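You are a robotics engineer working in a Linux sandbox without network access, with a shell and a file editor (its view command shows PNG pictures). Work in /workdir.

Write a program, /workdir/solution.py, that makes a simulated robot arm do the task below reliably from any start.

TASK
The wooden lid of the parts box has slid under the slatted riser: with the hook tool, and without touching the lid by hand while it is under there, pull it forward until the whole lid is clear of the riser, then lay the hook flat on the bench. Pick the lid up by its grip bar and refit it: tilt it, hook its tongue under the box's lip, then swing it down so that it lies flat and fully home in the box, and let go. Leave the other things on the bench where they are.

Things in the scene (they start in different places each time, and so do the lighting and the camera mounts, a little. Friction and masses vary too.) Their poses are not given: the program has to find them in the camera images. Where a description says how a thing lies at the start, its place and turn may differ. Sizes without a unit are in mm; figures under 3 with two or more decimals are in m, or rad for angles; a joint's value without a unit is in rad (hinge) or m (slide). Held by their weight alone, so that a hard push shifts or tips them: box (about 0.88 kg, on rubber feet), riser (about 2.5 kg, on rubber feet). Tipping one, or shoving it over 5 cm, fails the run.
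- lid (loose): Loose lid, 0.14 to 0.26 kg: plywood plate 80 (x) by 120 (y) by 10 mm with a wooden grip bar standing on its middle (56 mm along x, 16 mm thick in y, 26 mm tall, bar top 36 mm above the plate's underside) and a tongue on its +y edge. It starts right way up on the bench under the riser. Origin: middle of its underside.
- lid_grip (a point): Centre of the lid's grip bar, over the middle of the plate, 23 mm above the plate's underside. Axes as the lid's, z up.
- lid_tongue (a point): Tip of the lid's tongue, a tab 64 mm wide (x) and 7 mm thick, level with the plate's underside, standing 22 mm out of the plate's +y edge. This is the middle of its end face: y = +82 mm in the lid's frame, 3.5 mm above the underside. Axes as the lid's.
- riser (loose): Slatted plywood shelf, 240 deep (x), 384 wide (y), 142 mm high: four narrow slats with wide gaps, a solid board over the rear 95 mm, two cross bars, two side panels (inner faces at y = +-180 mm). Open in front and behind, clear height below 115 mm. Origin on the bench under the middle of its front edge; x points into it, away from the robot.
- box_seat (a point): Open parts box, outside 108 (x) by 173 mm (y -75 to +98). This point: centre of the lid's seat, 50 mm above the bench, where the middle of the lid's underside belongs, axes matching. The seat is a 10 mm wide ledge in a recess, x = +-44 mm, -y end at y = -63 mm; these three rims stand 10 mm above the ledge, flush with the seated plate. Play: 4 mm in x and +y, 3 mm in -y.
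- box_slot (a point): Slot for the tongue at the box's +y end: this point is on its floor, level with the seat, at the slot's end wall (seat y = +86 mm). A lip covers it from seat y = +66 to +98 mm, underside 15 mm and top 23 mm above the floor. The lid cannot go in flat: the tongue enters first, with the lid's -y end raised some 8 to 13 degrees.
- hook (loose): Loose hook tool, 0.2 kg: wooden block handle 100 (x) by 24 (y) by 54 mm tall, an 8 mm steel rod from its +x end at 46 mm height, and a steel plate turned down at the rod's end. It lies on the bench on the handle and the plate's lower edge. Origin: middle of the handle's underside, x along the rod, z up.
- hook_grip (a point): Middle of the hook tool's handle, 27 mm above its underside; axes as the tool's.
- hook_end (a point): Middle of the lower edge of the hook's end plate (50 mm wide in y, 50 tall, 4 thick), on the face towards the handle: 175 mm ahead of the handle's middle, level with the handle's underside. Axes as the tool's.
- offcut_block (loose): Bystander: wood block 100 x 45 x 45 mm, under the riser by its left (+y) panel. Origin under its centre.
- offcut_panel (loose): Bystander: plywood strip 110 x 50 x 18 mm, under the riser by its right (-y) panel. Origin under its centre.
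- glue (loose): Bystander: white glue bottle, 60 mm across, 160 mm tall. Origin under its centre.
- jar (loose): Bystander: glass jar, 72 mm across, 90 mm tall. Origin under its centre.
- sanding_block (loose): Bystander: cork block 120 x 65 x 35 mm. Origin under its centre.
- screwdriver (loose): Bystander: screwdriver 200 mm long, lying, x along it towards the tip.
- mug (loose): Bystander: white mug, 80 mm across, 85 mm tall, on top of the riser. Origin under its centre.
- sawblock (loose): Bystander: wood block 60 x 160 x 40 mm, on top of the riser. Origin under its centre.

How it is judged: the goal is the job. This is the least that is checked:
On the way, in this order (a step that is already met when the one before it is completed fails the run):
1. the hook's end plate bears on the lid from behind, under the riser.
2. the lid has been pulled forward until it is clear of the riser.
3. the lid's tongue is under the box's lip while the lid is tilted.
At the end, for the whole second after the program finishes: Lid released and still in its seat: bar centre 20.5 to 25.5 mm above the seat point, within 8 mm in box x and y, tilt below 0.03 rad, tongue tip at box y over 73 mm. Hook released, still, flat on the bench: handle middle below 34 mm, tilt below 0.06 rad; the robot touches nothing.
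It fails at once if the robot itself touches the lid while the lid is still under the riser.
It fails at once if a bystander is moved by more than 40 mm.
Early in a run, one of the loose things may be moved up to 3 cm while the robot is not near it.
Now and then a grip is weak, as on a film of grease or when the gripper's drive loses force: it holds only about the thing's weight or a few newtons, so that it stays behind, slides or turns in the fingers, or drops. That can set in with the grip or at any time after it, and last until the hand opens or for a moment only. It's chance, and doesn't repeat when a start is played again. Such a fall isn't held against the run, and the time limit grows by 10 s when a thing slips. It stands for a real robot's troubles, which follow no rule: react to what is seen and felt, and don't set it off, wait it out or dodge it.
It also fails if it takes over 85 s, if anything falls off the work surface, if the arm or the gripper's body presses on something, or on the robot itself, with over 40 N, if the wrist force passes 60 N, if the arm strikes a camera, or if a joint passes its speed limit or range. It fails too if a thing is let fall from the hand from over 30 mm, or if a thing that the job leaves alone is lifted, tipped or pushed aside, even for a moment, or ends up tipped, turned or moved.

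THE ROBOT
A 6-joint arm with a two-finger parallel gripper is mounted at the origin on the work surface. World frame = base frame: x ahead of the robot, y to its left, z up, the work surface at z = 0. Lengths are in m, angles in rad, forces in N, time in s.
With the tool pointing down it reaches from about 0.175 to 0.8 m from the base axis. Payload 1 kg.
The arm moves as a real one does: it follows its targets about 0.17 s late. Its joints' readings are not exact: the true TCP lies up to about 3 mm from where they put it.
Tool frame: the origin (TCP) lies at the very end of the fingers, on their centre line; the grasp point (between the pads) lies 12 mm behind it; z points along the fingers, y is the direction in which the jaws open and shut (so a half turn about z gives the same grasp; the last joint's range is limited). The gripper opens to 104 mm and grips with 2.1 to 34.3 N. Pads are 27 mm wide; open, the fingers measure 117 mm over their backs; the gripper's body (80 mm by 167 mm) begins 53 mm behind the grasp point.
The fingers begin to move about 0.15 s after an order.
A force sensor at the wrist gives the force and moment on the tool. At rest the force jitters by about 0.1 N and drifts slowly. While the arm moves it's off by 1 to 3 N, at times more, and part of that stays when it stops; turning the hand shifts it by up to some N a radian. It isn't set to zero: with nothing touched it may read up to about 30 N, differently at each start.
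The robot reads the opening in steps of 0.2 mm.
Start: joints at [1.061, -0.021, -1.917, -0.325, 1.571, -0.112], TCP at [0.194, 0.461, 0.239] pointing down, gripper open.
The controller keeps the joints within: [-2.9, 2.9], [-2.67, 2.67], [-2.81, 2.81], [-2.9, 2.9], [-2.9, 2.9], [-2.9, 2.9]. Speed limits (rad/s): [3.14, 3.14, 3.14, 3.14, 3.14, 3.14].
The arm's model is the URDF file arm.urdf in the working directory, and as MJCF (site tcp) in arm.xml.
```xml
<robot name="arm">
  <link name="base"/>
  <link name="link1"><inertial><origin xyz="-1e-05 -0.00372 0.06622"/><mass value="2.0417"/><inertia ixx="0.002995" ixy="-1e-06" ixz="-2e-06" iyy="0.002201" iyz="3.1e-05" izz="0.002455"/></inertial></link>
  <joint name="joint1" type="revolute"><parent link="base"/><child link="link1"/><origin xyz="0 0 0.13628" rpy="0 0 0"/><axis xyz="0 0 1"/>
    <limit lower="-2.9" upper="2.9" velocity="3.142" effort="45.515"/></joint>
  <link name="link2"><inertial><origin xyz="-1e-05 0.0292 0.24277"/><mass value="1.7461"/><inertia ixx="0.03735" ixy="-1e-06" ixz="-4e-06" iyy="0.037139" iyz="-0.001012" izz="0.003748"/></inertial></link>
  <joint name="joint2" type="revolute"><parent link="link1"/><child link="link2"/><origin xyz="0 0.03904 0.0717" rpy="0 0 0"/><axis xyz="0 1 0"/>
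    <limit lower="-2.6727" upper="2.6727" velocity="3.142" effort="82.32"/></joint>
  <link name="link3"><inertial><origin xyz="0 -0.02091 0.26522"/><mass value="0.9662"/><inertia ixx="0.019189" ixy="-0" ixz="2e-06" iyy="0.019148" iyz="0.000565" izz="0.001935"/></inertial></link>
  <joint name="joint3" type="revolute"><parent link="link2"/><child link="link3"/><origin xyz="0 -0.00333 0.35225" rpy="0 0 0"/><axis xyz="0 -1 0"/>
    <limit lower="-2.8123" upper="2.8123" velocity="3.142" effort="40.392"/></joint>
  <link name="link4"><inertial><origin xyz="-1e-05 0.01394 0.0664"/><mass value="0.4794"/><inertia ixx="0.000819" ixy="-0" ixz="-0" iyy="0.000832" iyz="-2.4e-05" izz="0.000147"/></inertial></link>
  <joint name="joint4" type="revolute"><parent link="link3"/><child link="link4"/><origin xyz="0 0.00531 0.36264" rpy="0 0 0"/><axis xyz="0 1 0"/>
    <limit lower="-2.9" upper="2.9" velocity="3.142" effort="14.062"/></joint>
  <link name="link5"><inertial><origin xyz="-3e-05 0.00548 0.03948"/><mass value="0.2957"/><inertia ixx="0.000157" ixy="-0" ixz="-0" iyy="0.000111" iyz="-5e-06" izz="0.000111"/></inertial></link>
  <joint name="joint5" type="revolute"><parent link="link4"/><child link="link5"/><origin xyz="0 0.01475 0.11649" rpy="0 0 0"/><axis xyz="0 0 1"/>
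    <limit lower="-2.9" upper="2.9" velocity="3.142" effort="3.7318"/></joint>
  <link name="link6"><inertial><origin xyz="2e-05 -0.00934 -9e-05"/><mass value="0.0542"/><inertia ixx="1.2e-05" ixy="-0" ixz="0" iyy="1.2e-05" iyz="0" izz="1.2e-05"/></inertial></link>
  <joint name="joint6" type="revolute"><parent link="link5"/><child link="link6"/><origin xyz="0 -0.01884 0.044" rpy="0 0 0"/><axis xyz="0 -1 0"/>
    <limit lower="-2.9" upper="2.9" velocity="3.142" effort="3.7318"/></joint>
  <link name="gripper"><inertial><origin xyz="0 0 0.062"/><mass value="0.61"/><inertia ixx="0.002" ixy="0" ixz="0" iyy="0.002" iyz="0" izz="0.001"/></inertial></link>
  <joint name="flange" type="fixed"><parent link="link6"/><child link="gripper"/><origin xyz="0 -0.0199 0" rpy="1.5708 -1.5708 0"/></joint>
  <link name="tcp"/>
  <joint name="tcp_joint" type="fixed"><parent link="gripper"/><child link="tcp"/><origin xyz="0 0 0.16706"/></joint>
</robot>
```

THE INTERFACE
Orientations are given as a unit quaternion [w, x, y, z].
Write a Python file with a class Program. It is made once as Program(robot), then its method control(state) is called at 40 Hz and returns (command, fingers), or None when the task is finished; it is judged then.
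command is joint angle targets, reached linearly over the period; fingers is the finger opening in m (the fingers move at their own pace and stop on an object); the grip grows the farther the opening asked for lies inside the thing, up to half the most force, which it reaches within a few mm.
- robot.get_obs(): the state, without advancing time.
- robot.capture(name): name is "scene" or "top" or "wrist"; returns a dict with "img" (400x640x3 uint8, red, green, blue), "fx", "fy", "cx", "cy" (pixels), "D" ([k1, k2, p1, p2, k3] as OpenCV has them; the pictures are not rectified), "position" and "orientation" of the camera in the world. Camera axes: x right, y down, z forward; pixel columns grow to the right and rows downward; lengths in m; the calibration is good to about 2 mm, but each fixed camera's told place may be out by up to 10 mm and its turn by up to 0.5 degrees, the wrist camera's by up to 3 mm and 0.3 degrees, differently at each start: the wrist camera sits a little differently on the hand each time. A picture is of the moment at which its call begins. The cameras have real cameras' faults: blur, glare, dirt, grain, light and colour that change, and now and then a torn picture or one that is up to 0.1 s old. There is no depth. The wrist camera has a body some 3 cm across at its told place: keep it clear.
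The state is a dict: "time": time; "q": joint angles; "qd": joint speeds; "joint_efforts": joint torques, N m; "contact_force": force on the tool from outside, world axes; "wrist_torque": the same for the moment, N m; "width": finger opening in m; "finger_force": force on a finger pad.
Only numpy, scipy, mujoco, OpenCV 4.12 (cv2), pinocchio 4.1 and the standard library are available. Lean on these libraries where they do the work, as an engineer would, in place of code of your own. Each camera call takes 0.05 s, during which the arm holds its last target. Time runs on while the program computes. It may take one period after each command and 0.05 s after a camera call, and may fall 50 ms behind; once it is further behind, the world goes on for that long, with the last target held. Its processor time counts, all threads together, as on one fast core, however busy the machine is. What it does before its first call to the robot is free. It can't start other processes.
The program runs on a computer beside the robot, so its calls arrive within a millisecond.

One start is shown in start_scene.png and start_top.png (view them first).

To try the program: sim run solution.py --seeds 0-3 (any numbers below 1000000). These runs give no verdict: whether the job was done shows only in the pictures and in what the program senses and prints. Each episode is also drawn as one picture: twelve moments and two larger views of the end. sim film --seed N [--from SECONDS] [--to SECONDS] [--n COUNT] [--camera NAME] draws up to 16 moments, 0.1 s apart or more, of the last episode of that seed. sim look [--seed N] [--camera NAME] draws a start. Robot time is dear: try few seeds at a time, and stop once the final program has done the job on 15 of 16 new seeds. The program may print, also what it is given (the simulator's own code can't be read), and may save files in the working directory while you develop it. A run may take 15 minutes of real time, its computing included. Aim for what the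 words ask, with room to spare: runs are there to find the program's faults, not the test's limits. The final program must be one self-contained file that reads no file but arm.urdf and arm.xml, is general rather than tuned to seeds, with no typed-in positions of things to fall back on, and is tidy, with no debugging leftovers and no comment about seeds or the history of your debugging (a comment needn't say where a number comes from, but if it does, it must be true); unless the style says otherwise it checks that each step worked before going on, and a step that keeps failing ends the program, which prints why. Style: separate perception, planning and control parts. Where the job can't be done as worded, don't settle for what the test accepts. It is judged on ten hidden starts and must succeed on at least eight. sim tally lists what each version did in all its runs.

View /workdir/start_scene.png

View /workdir/start_top.png

```bash
cd /workdir; ls -la; cat arm.xml; sim --help; sim run --help; nproc; python -V
```

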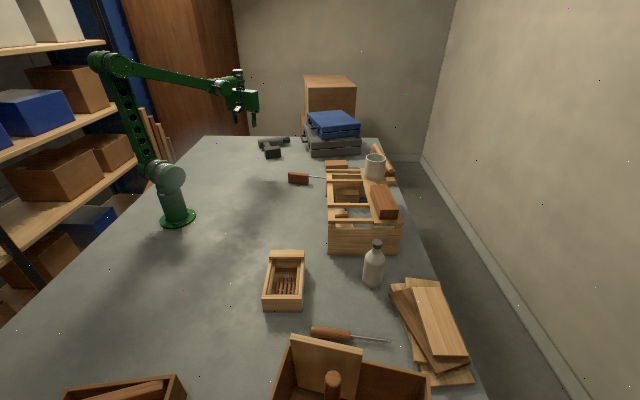

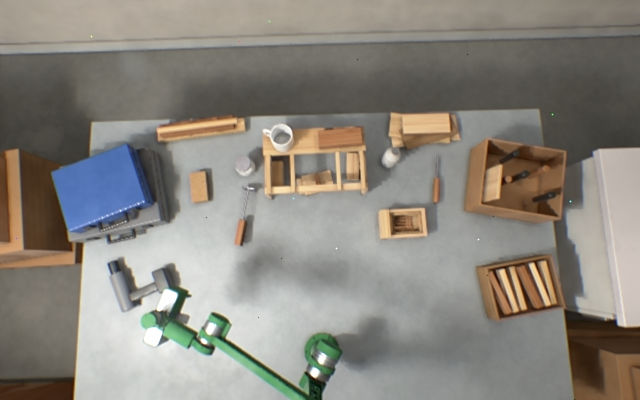

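```text
total 600
drwxr-xr-x  3 agent agent   4096 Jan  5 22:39 .
drwxr-xr-x 23 root  root    4096 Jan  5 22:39 ..
-rw-r--r--  1 agent agent   3043 Jan  1  1970 arm.urdf
-rw-r--r--  1 agent agent   2084 Jan  1  1970 arm.xml
drwxr-xr-x  2 agent agent   4096 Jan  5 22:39 pics
-rw-r--r--  1 agent agent 327550 Jan  1  1970 start_scene.png
-rw-r--r--  1 agent agent 263802 Jan  1  1970 start_top.png
<mujoco model="arm">
  <compiler angle="radian" eulerseq="XYZ"/>
  <worldbody>
    <body name="link1" pos="0 0 0.13628" euler="0 0 0">
      <joint name="joint1" axis="0 0 1" range="-2.9 2.9" armature="0.184"/>
      <inertial pos="-1e-05 -0.00372 0.06622" mass="2.0417" fullinertia="0.002995 0.002201 0.002455 -1e-06 -2e-06 3.1e-05"/>
      <body name="link2" pos="0 0.03904 0.0717" euler="0 0 0">
        <joint name="joint2" axis="0 1 0" range="-2.6727 2.6727" armature="0.3"/>
        <inertial pos="-1e-05 0.0292 0.24277" mass="1.7461" fullinertia="0.03735 0.037139 0.003748 -1e-06 -4e-06 -0.001012"/>
        <body name="link3" pos="0 -0.00333 0.35225" euler="0 0 0">
          <joint name="joint3" axis="0 -1 0" range="-2.8123 2.8123" armature="0.105"/>
          <inertial pos="0 -0.02091 0.26522" mass="0.9662" fullinertia="0.019189 0.019148 0.001935 -0 2e-06 0.000565"/>
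          <body name="link4" pos="0 0.00531 0.36264" euler="0 0 0">
            <joint name="joint4" axis="0 1 0" range="-2.9 2.9" armature="0.0207"/>
            <inertial pos="-1e-05 0.01394 0.0664" mass="0.4794" fullinertia="0.000819 0.000832 0.000147 -0 -0 -2.4e-05"/>
            <body name="link5" pos="0 0.01475 0.11649" euler="0 0 0">
              <joint name="joint5" axis="0 0 1" range="-2.9 2.9" armature="0.00583"/>
              <inertial pos="-3e-05 0.00548 0.03948" mass="0.2957" fullinertia="0.000157 0.000111 0.000111 -0 -0 -5e-06"/>
              <body name="link6" pos="0 -0.01884 0.044" euler="0 0 0">
                <joint name="joint6" axis="0 -1 0" range="-2.9 2.9" armature="0.00248"/>
                <inertial pos="2e-05 -0.00934 -9e-05" mass="0.0542" fullinertia="1.2e-05 1.2e-05 1.2e-05 -0 0 0"/>
                <body name="gripper" pos="0 -0.0199 0" euler="1.5708 -1.5708 0">
                  <inertial pos="0 0 0.062" mass="0.61" diaginertia="0.002 0.002 0.001"/>
                  <site name="tcp" pos="0 0 0.16706"/>
                </body>
              </body>
            </body>
          </body>
        </body>
      </body>
    </body>
  </worldbody>
</mujoco>usage: sim [-h] {run,look,film,tally} ...

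positional arguments:
  {run,look,film,tally}

options:
  -h, --help            show this help message and exit
usage: sim run [-h] [--seeds SEEDS] [--film] program

positional arguments:
  program

options:
  -h, --help     show this help message and exit
  --seeds SEEDS
  --film
4
Python 3.13.15
```

```bash
cd /workdir; sim look --help; sim film --help; for s in 1 2 3 4 5 6; do sim look --seed $s --camera top; done; sim look --seed 1 --camera wrist; ls pics; sim tally
```

```text
usage: sim look [-h] [--seed SEED] [--camera CAMERA]

options:
  -h, --help       show this help message and exit
  --seed SEED
  --camera CAMERA
usage: sim film [-h] [--seed SEED] [--from START] [--to STOP] [--n N]
                [--camera CAMERA]

options:
  -h, --help       show this help message and exit
  --seed SEED
  --from START
  --to STOP
  --n N
  --camera CAMERA
picture: /workdir/pics/look_1.png
picture: /workdir/pics/look_2.png
picture: /workdir/pics/look_3.png
picture: /workdir/pics/look_4.png
picture: /workdir/pics/look_5.png
picture: /workdir/pics/look_6.png
picture: /workdir/pics/look_7.png
look_1.png
look_2.png
look_3.png
look_4.png
look_5.png
look_6.png
look_7.png
no runs yet
```

```bash
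cd /workdir; python -c "
import cv2,numpy as np
I=[cv2.imread(f'pics/look_{i}.png') for i in range(1,7)]
print(I[0].shape)
I=[cv2.resize(i[80:300,150:490],None,fx=2.4,fy=2.4,interpolation=cv2.INTER_CUBIC) for i in I]
cv2.imwrite('m.png',np.vstack([np.hstack(I[k:k+2]) for k in (0,2,4)]))"
```

View /workdir/m.png

View /workdir/pics/look_7.png

```text
(400, 640, 3)
```

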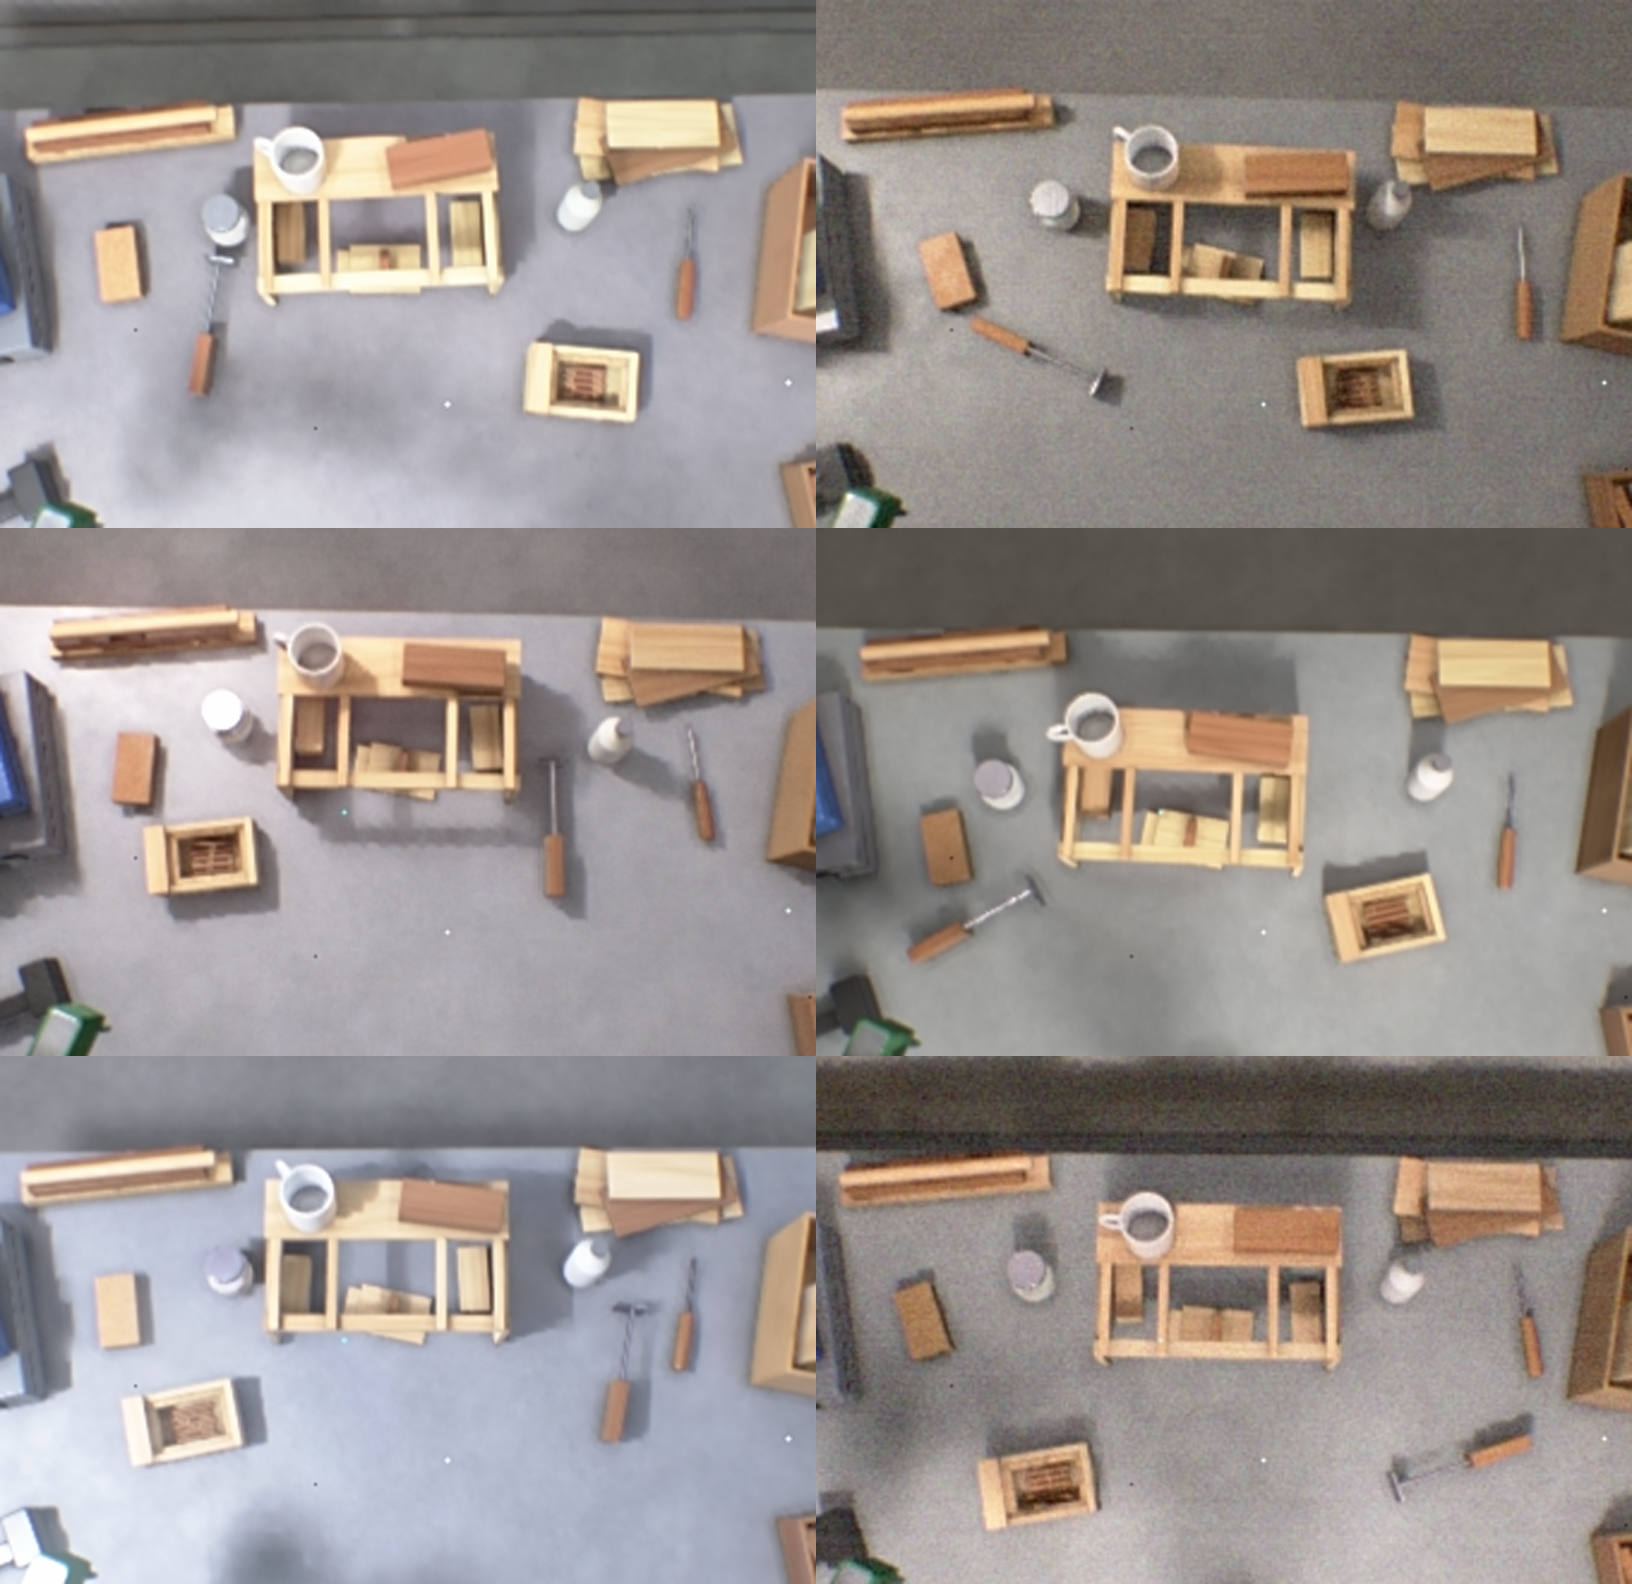

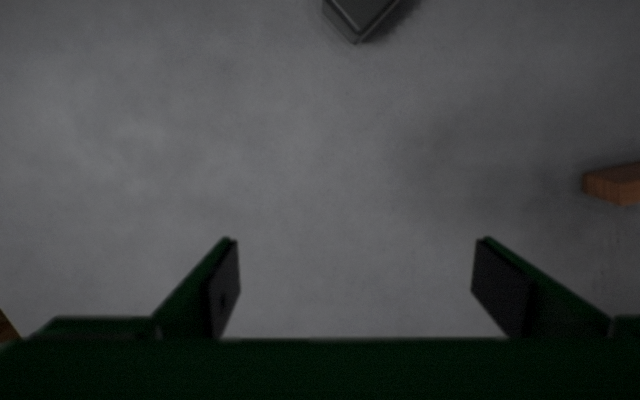

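```bash
cd /workdir; mkdir -p d; cat > p0.py <<'E'
import numpy as np, pickle, mujoco, time
from scipy.spatial.transform import Rotation as R
class Program:
    def __init__(s,robot):
        s.r=robot
    def control(s,st):
        np.set_printoptions(precision=4,suppress=True)
        print(st)
        m=mujoco.MjModel.from_xml_path('arm.xml');d=mujoco.MjData(m);d.qpos[:]=st['q'];mujoco.mj_kinematics(m,d)
        p=d.site_xpos[0];M=d.site_xmat[0].reshape(3,3);print(p,M)
        out={}
        for n in ('scene','top','wrist'):
            c=s.r.capture(n);out[n]=c;print(n,{k:v for k,v in c.items() if k!='img'})
        Rc=R.from_quat(c['orientation'],scalar_first=True).as_matrix()
        print(M.T@(c['position']-p),M.T@Rc)
        pickle.dump(out,open('d/p0.pkl','wb'))
        return None
E
time sim run p0.py --seeds 1; for s in $(seq 7 18); do sim look --seed $s --camera top; done >/dev/null; python -c "
import cv2,numpy as np
I=[cv2.imread(f'pics/look_{i}.png') for i in range(8,20)]
I=[cv2.resize(i[80:340,130:510],None,fx=1.5,fy=1.5,interpolation=cv2.INTER_CUBIC) for i in I]
cv2.imwrite('m.png',np.vstack([np.hstack(I[k:k+3]) for k in (0,3,6,9)]))"
```

View /workdir/m.png

```text
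seed 1: ran (1.45 s)
  peaks (forces smoothed over 0.04 s; joint_speed as a share of its limit): {'wrist_N': 0.01, 'joint_speed': 0.0}
  printed:
    {'time': 0.0, 'q': array([ 1.0612, -0.0206, -1.9203, -0.3202,  1.5724, -0.1118]), 'qd': array([-0.0002, -0.0002, -0.0004, -0.0002,  0.0006,  0.0009]), 'joint_efforts': array([  0.0201, -10.4873,   9.1209,  -1.8251,   0.0165,   0.0182]), 'contact_force': array([  2.7819, -17.0494,  -7.8225]), 'wrist_torque': array([-0.1788,  0.0755, -0.2089]), 'finger_force': 0.0, 'width': 0.103733}
    [0.1923 0.4592 0.2358] [[ 0.3874  0.9219 -0.0056]
     [ 0.9219 -0.3874 -0.0068]
     [-0.0085 -0.0025 -1.    ]]
    scene {'fx': 276.77777777777777, 'fy': 276.77777777777777, 'cx': 319.5, 'cy': 199.5, 'D': array([0.0016, 0.    , 0.    , 0.    , 0.    ]), 'position': array([ 0.5915, -0.9145,  0.6636]), 'orientation': array([-0.4887,  0.8724,  0.0085, -0.0006])}
    top {'fx': 391.58, 'fy': 391.13, 'cx': 319.92, 'cy': 198.51, 'D': array([-0.0539,  0.0591, -0.0008,  0.0007, -0.0192]), 'position': array([0.3183, 0.002 , 1.5718]), 'orientation': array([ 0.066 , -0.697 ,  0.7114, -0.0616])}
    wrist {'fx': 360.3333333333333, 'fy': 360.1666666666667, 'cx': 320.3333333333333, 'cy': 199.83333333333334, 'D': array([-0.028 ,  0.0185,  0.    ,  0.    ,  0.    ]), 'position': array([0.2027, 0.5295, 0.382 ]), 'orientation': array([ 0.1284,  0.9718, -0.1956, -0.0278])}
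    [ 0.0676 -0.018  -0.1467] [[ 0.     -0.9676 -0.2523]
     [ 1.      0.0003 -0.0012]
     [ 0.0013 -0.2523  0.9676]]
1 run

real	0m5.916s
user	0m0.056s
sys	0m0.016s
```

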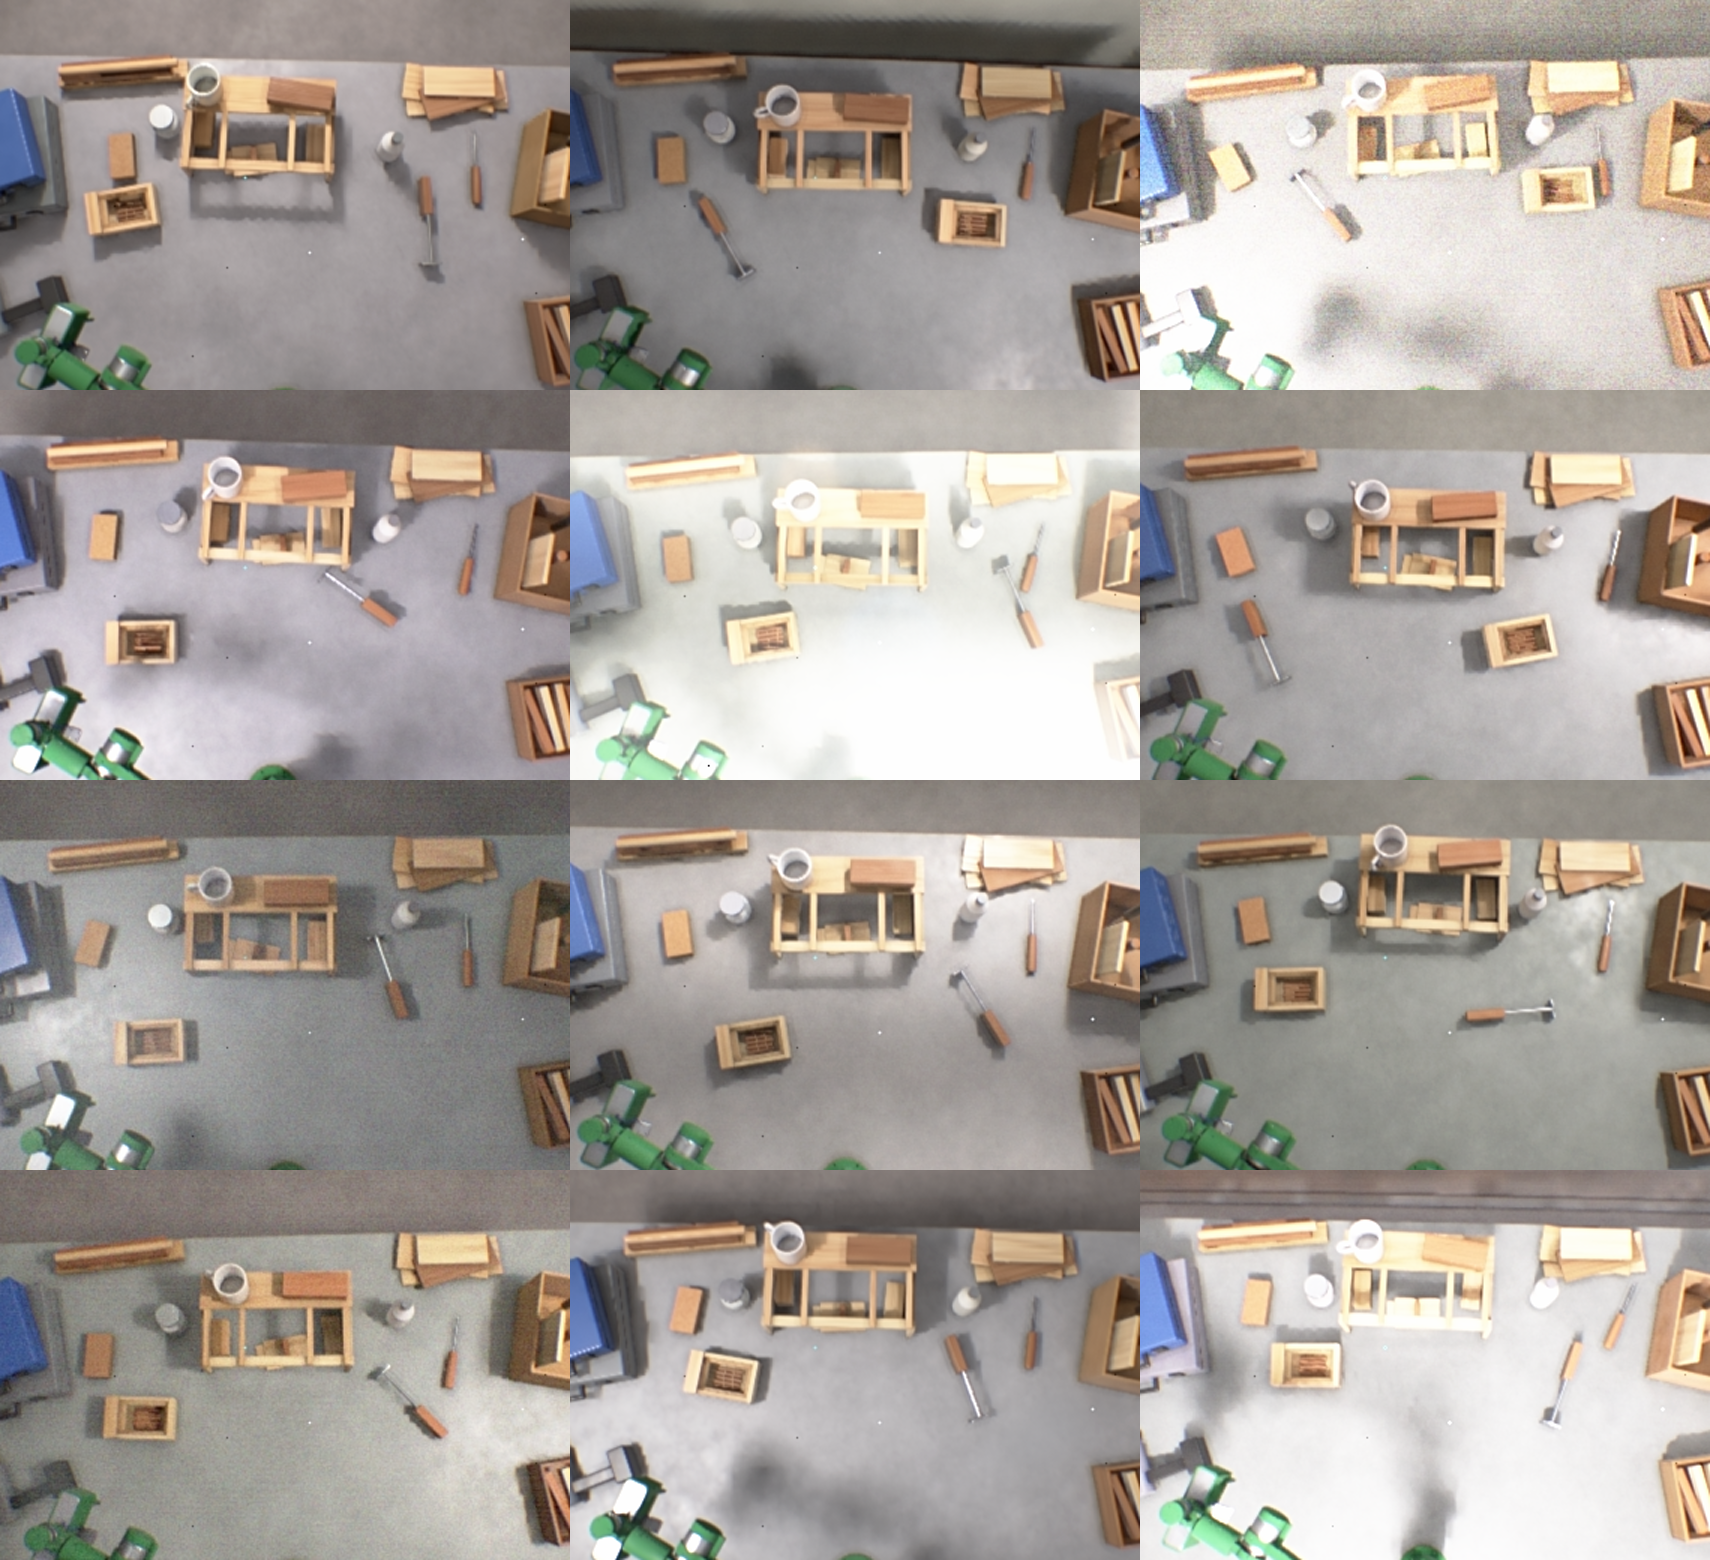

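```bash
cd /workdir; mkdir -p looks; for i in 1 2 3 4 5 6; do cp pics/look_$i.png looks/$i.png; done; for s in $(seq 7 18); do cp pics/look_$((s+1)).png looks/$s.png; done; time (for s in $(seq 19 48); do f=$(sim look --seed $s --camera top | cut -d' ' -f2); cp $f looks/$s.png; done)
cat > c0.py <<'E'
import numpy as np, cv2, pickle, time
from scipy.spatial.transform import Rotation
def pose(x,y,yaw,z=0.):
    T=np.eye(4);c,s=np.cos(yaw),np.sin(yaw);T[:2,:2]=[[c,-s],[s,c]];T[:3,3]=x,y,z;return T
def apply(T,P): return np.asarray(P)@T[:3,:3].T+T[:3,3]
class View:
    def __init__(s,c):
        s.img=c['img'];s.f=np.array([c['fx'],c['fy']]);s.c=np.array([c['cx'],c['cy']]);s.D=c['D']
        s.p=np.array(c['position']);s.R=Rotation.from_quat(c['orientation'],scalar_first=True).as_matrix()
    def project(s,P):
        Q=(P-s.p)@s.R;x,y=Q[...,0]/Q[...,2],Q[...,1]/Q[...,2];r=x*x+y*y;k1,k2,p1,p2,k3=s.D
        g=1+r*(k1+r*(k2+r*k3))
        return np.stack([x*g+2*p1*x*y+p2*(r+2*x*x),y*g+p1*(r+2*y*y)+2*p2*x*y],-1)*s.f+s.c
CELL=.004;XS=np.arange(.1,1.0,CELL);YS=np.arange(-.7,.7,CELL)
def ortho(v,im,z):
    X,Y=np.meshgrid(XS,YS,indexing='ij');uv=v.project(np.stack([X,Y,X*0+z],-1)).astype(np.float32)
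    return cv2.remap(im,uv,None,cv2.INTER_LINEAR,borderMode=cv2.BORDER_REPLICATE)
def wood(v):
    f=cv2.GaussianBlur(v.img.astype(np.float32),(0,0),.8)+10
    w=np.log(f[...,0]/f[...,2]);w-=np.median(ortho(v,w,0)[20:110,80:-80])
    hi=np.percentile(ortho(v,w,0),93)
    return np.clip((w/hi-.12)/.4,0,1)
def match(M,rects,yaws,half):
    g=np.arange(-half,half+1)*CELL;X,Y=np.meshgrid(g,g,indexing='ij');best=np.full(M.shape,-9.,np.float32);arg=np.zeros(M.shape)
    for a in yaws:
        x=X*np.cos(a)+Y*np.sin(a);y=-X*np.sin(a)+Y*np.cos(a);K=np.zeros(X.shape,np.float32)
        for x0,x1,y0,y1,w in rects:
            cov=np.clip(np.minimum(x-x0,x1-x)/CELL+.5,0,1)*np.clip(np.minimum(y-y0,y1-y)/CELL+.5,0,1);K+=cov*(w-K)
        K[K>0]/=K[K>0].sum();K[K<0]/=-K[K<0].sum()
        S=cv2.filter2D(M,-1,K);arg[S>best]=a;best=np.maximum(S,best)
    out=[]
    for k in range(4):
        i,j=np.unravel_index(best.argmax(),best.shape);out.append((best[i,j],XS[i],YS[j],arg[i,j]));cv2.circle(best,(int(j),int(i)),14,-9,-1)
    return out
def coarse(v):
    w=wood(v)
    r=match(ortho(v,w,.14),[(-.15,.15,-.225,.225,-1),(-.11,.12,-.192,.192,1),(-.04,.02,-.07,.07,-1)],np.arange(-.3,.31,.04),72)
    b=match(ortho(v,w,.06),[(-.08,.08,-.115,.115,-1),(-.054,.054,-.087,.087,1)],np.arange(-.6,.61,.06),38)
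    h=match(ortho(v,w,.04),[(-.07,.07,-.034,.034,-1),(-.051,.051,-.016,.016,1)],np.arange(0,np.pi,np.pi/36),21)
    return r,b,h,w
if __name__=='__main__':
    c=pickle.load(open('d/p0.pkl','rb'))['top'];I=[]
    for s in range(1,49):
        c['img']=cv2.imread(f'looks/{s}.png')[...,::-1].copy();v=View(c);t=time.time();r,b,h,w=coarse(v)
        print(s,round(time.time()-t,2),np.round(r[0],2),np.round(b[0],2),round(b[1][0],2),np.round(h[:3],2).tolist())
        im=c['img'][...,::-1].copy()
        for L,hx,hy,z in((r[:1],.12,.192,.14),(b[:1],.054,.087,.06),(h[:2],.05,.012,.04)):
            for sc,x,y,a in L:
                cv2.polylines(im,[v.project(apply(pose(x,y,a,z),[[hx,hy,0],[-hx,hy,0],[-hx,-hy,0],[hx,-hy,0]])).round().astype(np.int32)],True,(255,0,0))
        I.append(im[90:310,160:480])
    cv2.imwrite('m.png',np.vstack([np.hstack(I[k:k+5]) for k in range(18,48,5)]))
E
python c0.py
```

View /workdir/m.png

```text
1 0.52 [0.71 0.7  0.06 0.1 ] [ 0.81  0.43 -0.27 -0.12] 0.65 [[0.91, 0.58, -0.45, 2.97], [0.86, 0.48, 0.35, 2.97], [0.58, 0.78, 0.26, 0.0]]
2 0.54 [ 0.73  0.68 -0.   -0.02] [ 0.82  0.42 -0.2   0.06] 0.65 [[0.91, 0.55, -0.48, 0.0], [0.86, 0.52, 0.38, 1.13], [0.59, 0.8, 0.18, 0.0]]
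3 0.57 [ 0.66  0.73  0.02 -0.02] [0.76 0.53 0.35 0.06] 0.62 [[0.92, 0.51, -0.23, 0.0], [0.89, 0.59, -0.48, 0.0], [0.57, 0.64, 0.46, 1.4]]
4 0.56 [ 0.72  0.62  0.07 -0.02] [ 0.85  0.42 -0.24  0.18] 0.62 [[0.9, 0.51, -0.45, 2.97], [0.87, 0.4, 0.48, 2.09], [0.62, 0.54, 0.24, 1.57]]
5 0.58 [0.68 0.71 0.04 0.02] [0.82 0.47 0.38 0.18] 0.65 [[0.9, 0.59, -0.44, 2.97], [0.84, 0.48, -0.33, 2.88], [0.62, 0.84, 0.24, 0.0]]
6 0.58 [0.67 0.67 0.02 0.02] [0.84 0.37 0.31 0.18] 0.64 [[0.9, 0.58, -0.5, 0.0], [0.87, 0.41, -0.43, 1.92], [0.64, 0.59, 0.18, 1.57]]
7 0.52 [0.68 0.71 0.07 0.02] [ 0.69  0.82 -0.04 -0.06] 0.68 [[0.91, 0.54, -0.36, 0.0], [0.9, 0.57, -0.5, 0.0], [0.56, 0.66, -0.01, 0.0]]
8 0.57 [0.7  0.67 0.06 0.02] [ 0.83  0.47 -0.28 -0.12] 0.61 [[0.89, 0.58, -0.44, 2.97], [0.87, 0.5, 0.39, 0.52], [0.57, 0.61, 0.5, 1.57]]
9 0.47 [0.64 0.73 0.01 0.02] [ 0.62  0.83 -0.11  0.06] 0.61 [[0.83, 0.48, 0.24, 0.7], [0.68, 0.59, -0.46, 0.0], [0.57, 0.84, -0.54, 0.17]]
10 0.5 [ 0.69  0.72  0.03 -0.02] [0.85 0.41 0.39 0.06] 0.62 [[0.91, 0.57, -0.47, 2.88], [0.87, 0.48, -0.23, 0.96], [0.59, 0.41, 0.47, 0.0]]
11 0.62 [0.62 0.65 0.02 0.02] [0.76 0.42 0.25 0.12] 0.61 [[0.85, 0.58, -0.45, 2.79], [0.8, 0.43, -0.44, 0.35], [0.64, 0.84, -0.56, 0.0]]
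12 0.64 [0.7  0.65 0.   0.02] [ 0.88  0.4  -0.22  0.18] 0.62 [[0.84, 0.55, -0.47, 2.79], [0.79, 0.48, 0.46, 0.44], [0.61, 0.6, 0.2, 0.0]]
13 0.72 [0.67 0.67 0.07 0.02] [0.85 0.38 0.36 0.06] 0.62 [[0.93, 0.56, -0.47, 0.0], [0.85, 0.48, -0.28, 0.26], [0.69, 0.58, 0.23, 1.57]]
14 0.59 [0.74 0.72 0.03 0.06] [0.78 0.38 0.28 0.12] 0.67 [[0.89, 0.6, -0.46, 3.05], [0.88, 0.4, -0.35, 0.52], [0.59, 0.62, 0.48, 1.57]]
15 0.6 [ 0.7   0.76 -0.02 -0.02] [ 0.75  0.52  0.37 -0.06] 0.65 [[0.91, 0.44, -0.14, 1.57], [0.89, 0.6, -0.46, 2.88], [0.68, 0.91, 0.17, 0.0]]
16 0.58 [0.75 0.65 0.03 0.02] [ 0.8   0.42  0.39 -0.06] 0.64 [[0.89, 0.53, -0.42, 2.88], [0.86, 0.4, -0.36, 0.79], [0.61, 0.76, 0.22, 0.0]]
17 0.62 [ 0.62  0.74  0.04 -0.02] [ 0.82  0.53  0.36 -0.18] 0.62 [[0.9, 0.58, -0.46, 2.97], [0.85, 0.58, -0.26, 0.26], [0.58, 0.67, 0.46, 1.57]]
18 0.65 [ 0.61  0.76  0.02 -0.02] [ 0.79  0.55  0.33 -0.06] 0.62 [[0.89, 0.64, -0.5, 2.71], [0.86, 0.56, -0.38, 2.71], [0.57, 0.87, -0.58, 0.09]]
19 0.59 [ 0.69  0.72 -0.04  0.02] [0.77 0.36 0.39 0.18] 0.59 [[0.85, 0.56, -0.48, 2.97], [0.84, 0.56, -0.38, 0.0], [0.7, 0.84, 0.14, 2.97]]
20 0.63 [ 0.72  0.61 -0.04  0.02] [ 0.89  0.38 -0.32 -0.12] 0.66 [[0.88, 0.53, -0.46, 0.35], [0.87, 0.38, 0.31, 0.17], [0.69, 0.52, 0.11, 1.57]]
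21 0.68 [ 0.69  0.71 -0.02  0.02] [ 0.81  0.41 -0.35  0.06] 0.64 [[0.9, 0.59, -0.47, 3.05], [0.87, 0.56, 0.25, 2.44], [0.58, 0.61, 0.56, 1.31]]
22 0.57 [0.69 0.68 0.03 0.06] [ 0.74  0.34  0.35 -0.06] 0.61 [[0.92, 0.61, -0.5, 0.0], [0.84, 0.49, -0.34, 0.52], [0.56, 0.58, 0.46, 1.57]]
23 0.53 [ 0.65  0.73  0.05 -0.02] [ 0.72  0.53  0.33 -0.18] 0.59 [[0.93, 0.63, -0.45, 0.0], [0.86, 0.52, -0.3, 0.61], [0.56, 0.63, 0.52, 1.57]]
24 0.52 [ 0.67  0.64 -0.08  0.02] [ 0.82  0.39  0.28 -0.24] 0.61 [[0.89, 0.52, -0.48, 2.62], [0.8, 0.39, -0.28, 2.88], [0.6, 0.59, 0.47, 1.57]]
25 0.64 [0.77 0.66 0.05 0.06] [ 0.85  0.42 -0.22 -0.18] 0.61 [[0.88, 0.6, -0.47, 0.17], [0.81, 0.45, 0.34, 0.0], [0.58, 0.58, 0.48, 1.57]]
26 0.61 [ 0.68  0.7  -0.02  0.02] [ 0.8   0.5   0.33 -0.18] 0.64 [[0.89, 0.57, -0.45, 2.97], [0.89, 0.45, -0.32, 0.0], [0.65, 0.61, -0.17, 1.57]]
27 0.61 [0.73 0.7  0.02 0.02] [ 0.8   0.46 -0.43  0.18] 0.68 [[0.92, 0.61, -0.45, 0.0], [0.86, 0.57, 0.35, 1.83], [0.56, 0.79, 0.21, 0.0]]
28 0.64 [ 0.69  0.66 -0.02 -0.02] [ 0.75  0.36 -0.39 -0.12] 0.64 [[0.91, 0.57, -0.45, 0.0], [0.81, 0.46, 0.22, 0.35], [0.66, 0.79, 0.16, 0.0]]
29 0.68 [ 0.63  0.69 -0.09  0.1 ] [ 0.72  0.34 -0.44  0.06] 0.67 [[0.89, 0.56, -0.5, 2.79], [0.86, 0.45, 0.3, 0.0], [0.68, 0.81, 0.1, 0.0]]
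30 0.57 [0.68 0.68 0.01 0.06] [0.78 0.43 0.33 0.24] 0.63 [[0.88, 0.43, -0.32, 0.0], [0.84, 0.57, -0.46, 0.17], [0.59, 0.59, 0.5, 1.4]]
31 0.59 [ 0.69  0.68  0.05 -0.02] [ 0.79  0.47  0.3  -0.24] 0.61 [[0.89, 0.42, -0.33, 0.17], [0.86, 0.51, -0.44, 2.62], [0.65, 0.8, 0.24, 2.97]]
32 0.63 [0.66 0.71 0.02 0.06] [ 0.8   0.46 -0.3  -0.24] 0.62 [[0.92, 0.6, -0.46, 0.0], [0.83, 0.49, 0.37, 0.0], [0.69, 0.62, 0.18, 1.57]]
33 0.6 [0.66 0.7  0.09 0.02] [ 0.71  0.5   0.36 -0.18] 0.68 [[0.91, 0.61, -0.5, 2.97], [0.89, 0.49, -0.43, 1.57], [0.56, 0.67, 0.48, 1.57]]
34 0.61 [ 0.68  0.71 -0.04  0.02] [0.78 0.43 0.26 0.12] 0.68 [[0.91, 0.56, -0.47, 0.0], [0.78, 0.54, -0.4, 2.88], [0.58, 0.6, 0.5, 1.4]]
35 0.61 [0.61 0.7  0.05 0.1 ] [0.78 0.36 0.25 0.24] 0.63 [[0.93, 0.54, -0.44, 0.0], [0.83, 0.36, -0.37, 0.17], [0.61, 0.62, -0.11, 1.57]]
36 0.64 [0.64 0.76 0.06 0.02] [ 0.78  0.38  0.26 -0.12] 0.63 [[0.9, 0.62, -0.44, 0.17], [0.85, 0.61, -0.28, 0.96], [0.56, 0.67, 0.49, 1.31]]
37 0.58 [ 0.68  0.7  -0.04  0.06] [ 0.78  0.49 -0.24 -0.24] 0.63 [[0.9, 0.59, -0.43, 2.97], [0.85, 0.5, 0.45, 0.96], [0.57, 0.59, 0.48, 1.4]]
38 0.55 [ 0.72  0.68 -0.04  0.02] [0.75 0.48 0.29 0.06] 0.68 [[0.89, 0.56, -0.49, 2.62], [0.79, 0.48, -0.36, 0.0], [0.62, 0.8, 0.15, 3.05]]
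39 0.54 [0.7  0.7  0.02 0.02] [ 0.75  0.47  0.38 -0.06] 0.65 [[0.89, 0.6, -0.47, 0.17], [0.6, 0.6, 0.49, 1.57], [0.58, 0.62, 0.18, 1.57]]
40 0.54 [ 0.72  0.71 -0.04  0.02] [ 0.81  0.48 -0.26 -0.12] 0.64 [[0.9, 0.47, 0.24, 0.35], [0.89, 0.6, -0.46, 2.97], [0.58, 0.59, 0.46, 1.57]]
41 0.53 [0.72 0.73 0.04 0.06] [ 0.81  0.44 -0.31  0.18] 0.65 [[0.91, 0.59, -0.46, 0.09], [0.85, 0.5, 0.34, 2.97], [0.56, 0.61, 0.5, 1.57]]
42 0.49 [0.69 0.64 0.02 0.02] [ 0.8   0.48 -0.28 -0.3 ] 0.67 [[0.87, 0.53, -0.47, 0.26], [0.82, 0.4, 0.41, 0.0], [0.58, 0.76, 0.22, 0.0]]
43 0.58 [ 0.64  0.72 -0.03  0.1 ] [ 0.79  0.42 -0.29  0.12] 0.64 [[0.92, 0.59, -0.5, 0.0], [0.88, 0.58, 0.25, 0.0], [0.57, 0.65, 0.51, 1.57]]
44 0.58 [ 0.7   0.73 -0.02  0.06] [ 0.77  0.39 -0.32 -0.12] 0.59 [[0.92, 0.54, 0.46, 1.57], [0.9, 0.61, -0.46, 2.97], [0.61, 0.65, 0.13, 1.57]]
45 0.62 [ 0.59  0.72 -0.02 -0.02] [ 0.79  0.48  0.25 -0.18] 0.67 [[0.93, 0.55, -0.44, 0.0], [0.79, 0.4, -0.33, 0.61], [0.58, 0.85, -0.58, 0.17]]
46 0.58 [ 0.69  0.7  -0.05  0.06] [0.85 0.48 0.28 0.06] 0.61 [[0.93, 0.6, -0.47, 0.0], [0.89, 0.39, -0.29, 0.87], [0.62, 0.62, -0.21, 1.57]]
47 0.51 [ 0.67  0.72 -0.01  0.06] [ 0.77  0.44 -0.19  0.12] 0.58 [[0.91, 0.62, -0.5, 0.0], [0.9, 0.48, 0.22, 0.35], [0.61, 0.97, 0.7, 1.57]]
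48 0.65 [0.68 0.74 0.02 0.02] [ 0.72  0.54 -0.28 -0.24] 0.64 [[0.9, 0.59, -0.5, 0.0], [0.83, 0.4, 0.32, 2.36], [0.57, 0.65, 0.45, 1.31]]

real	2m4.715s
user	0m1.449s
sys	0m0.522s
```

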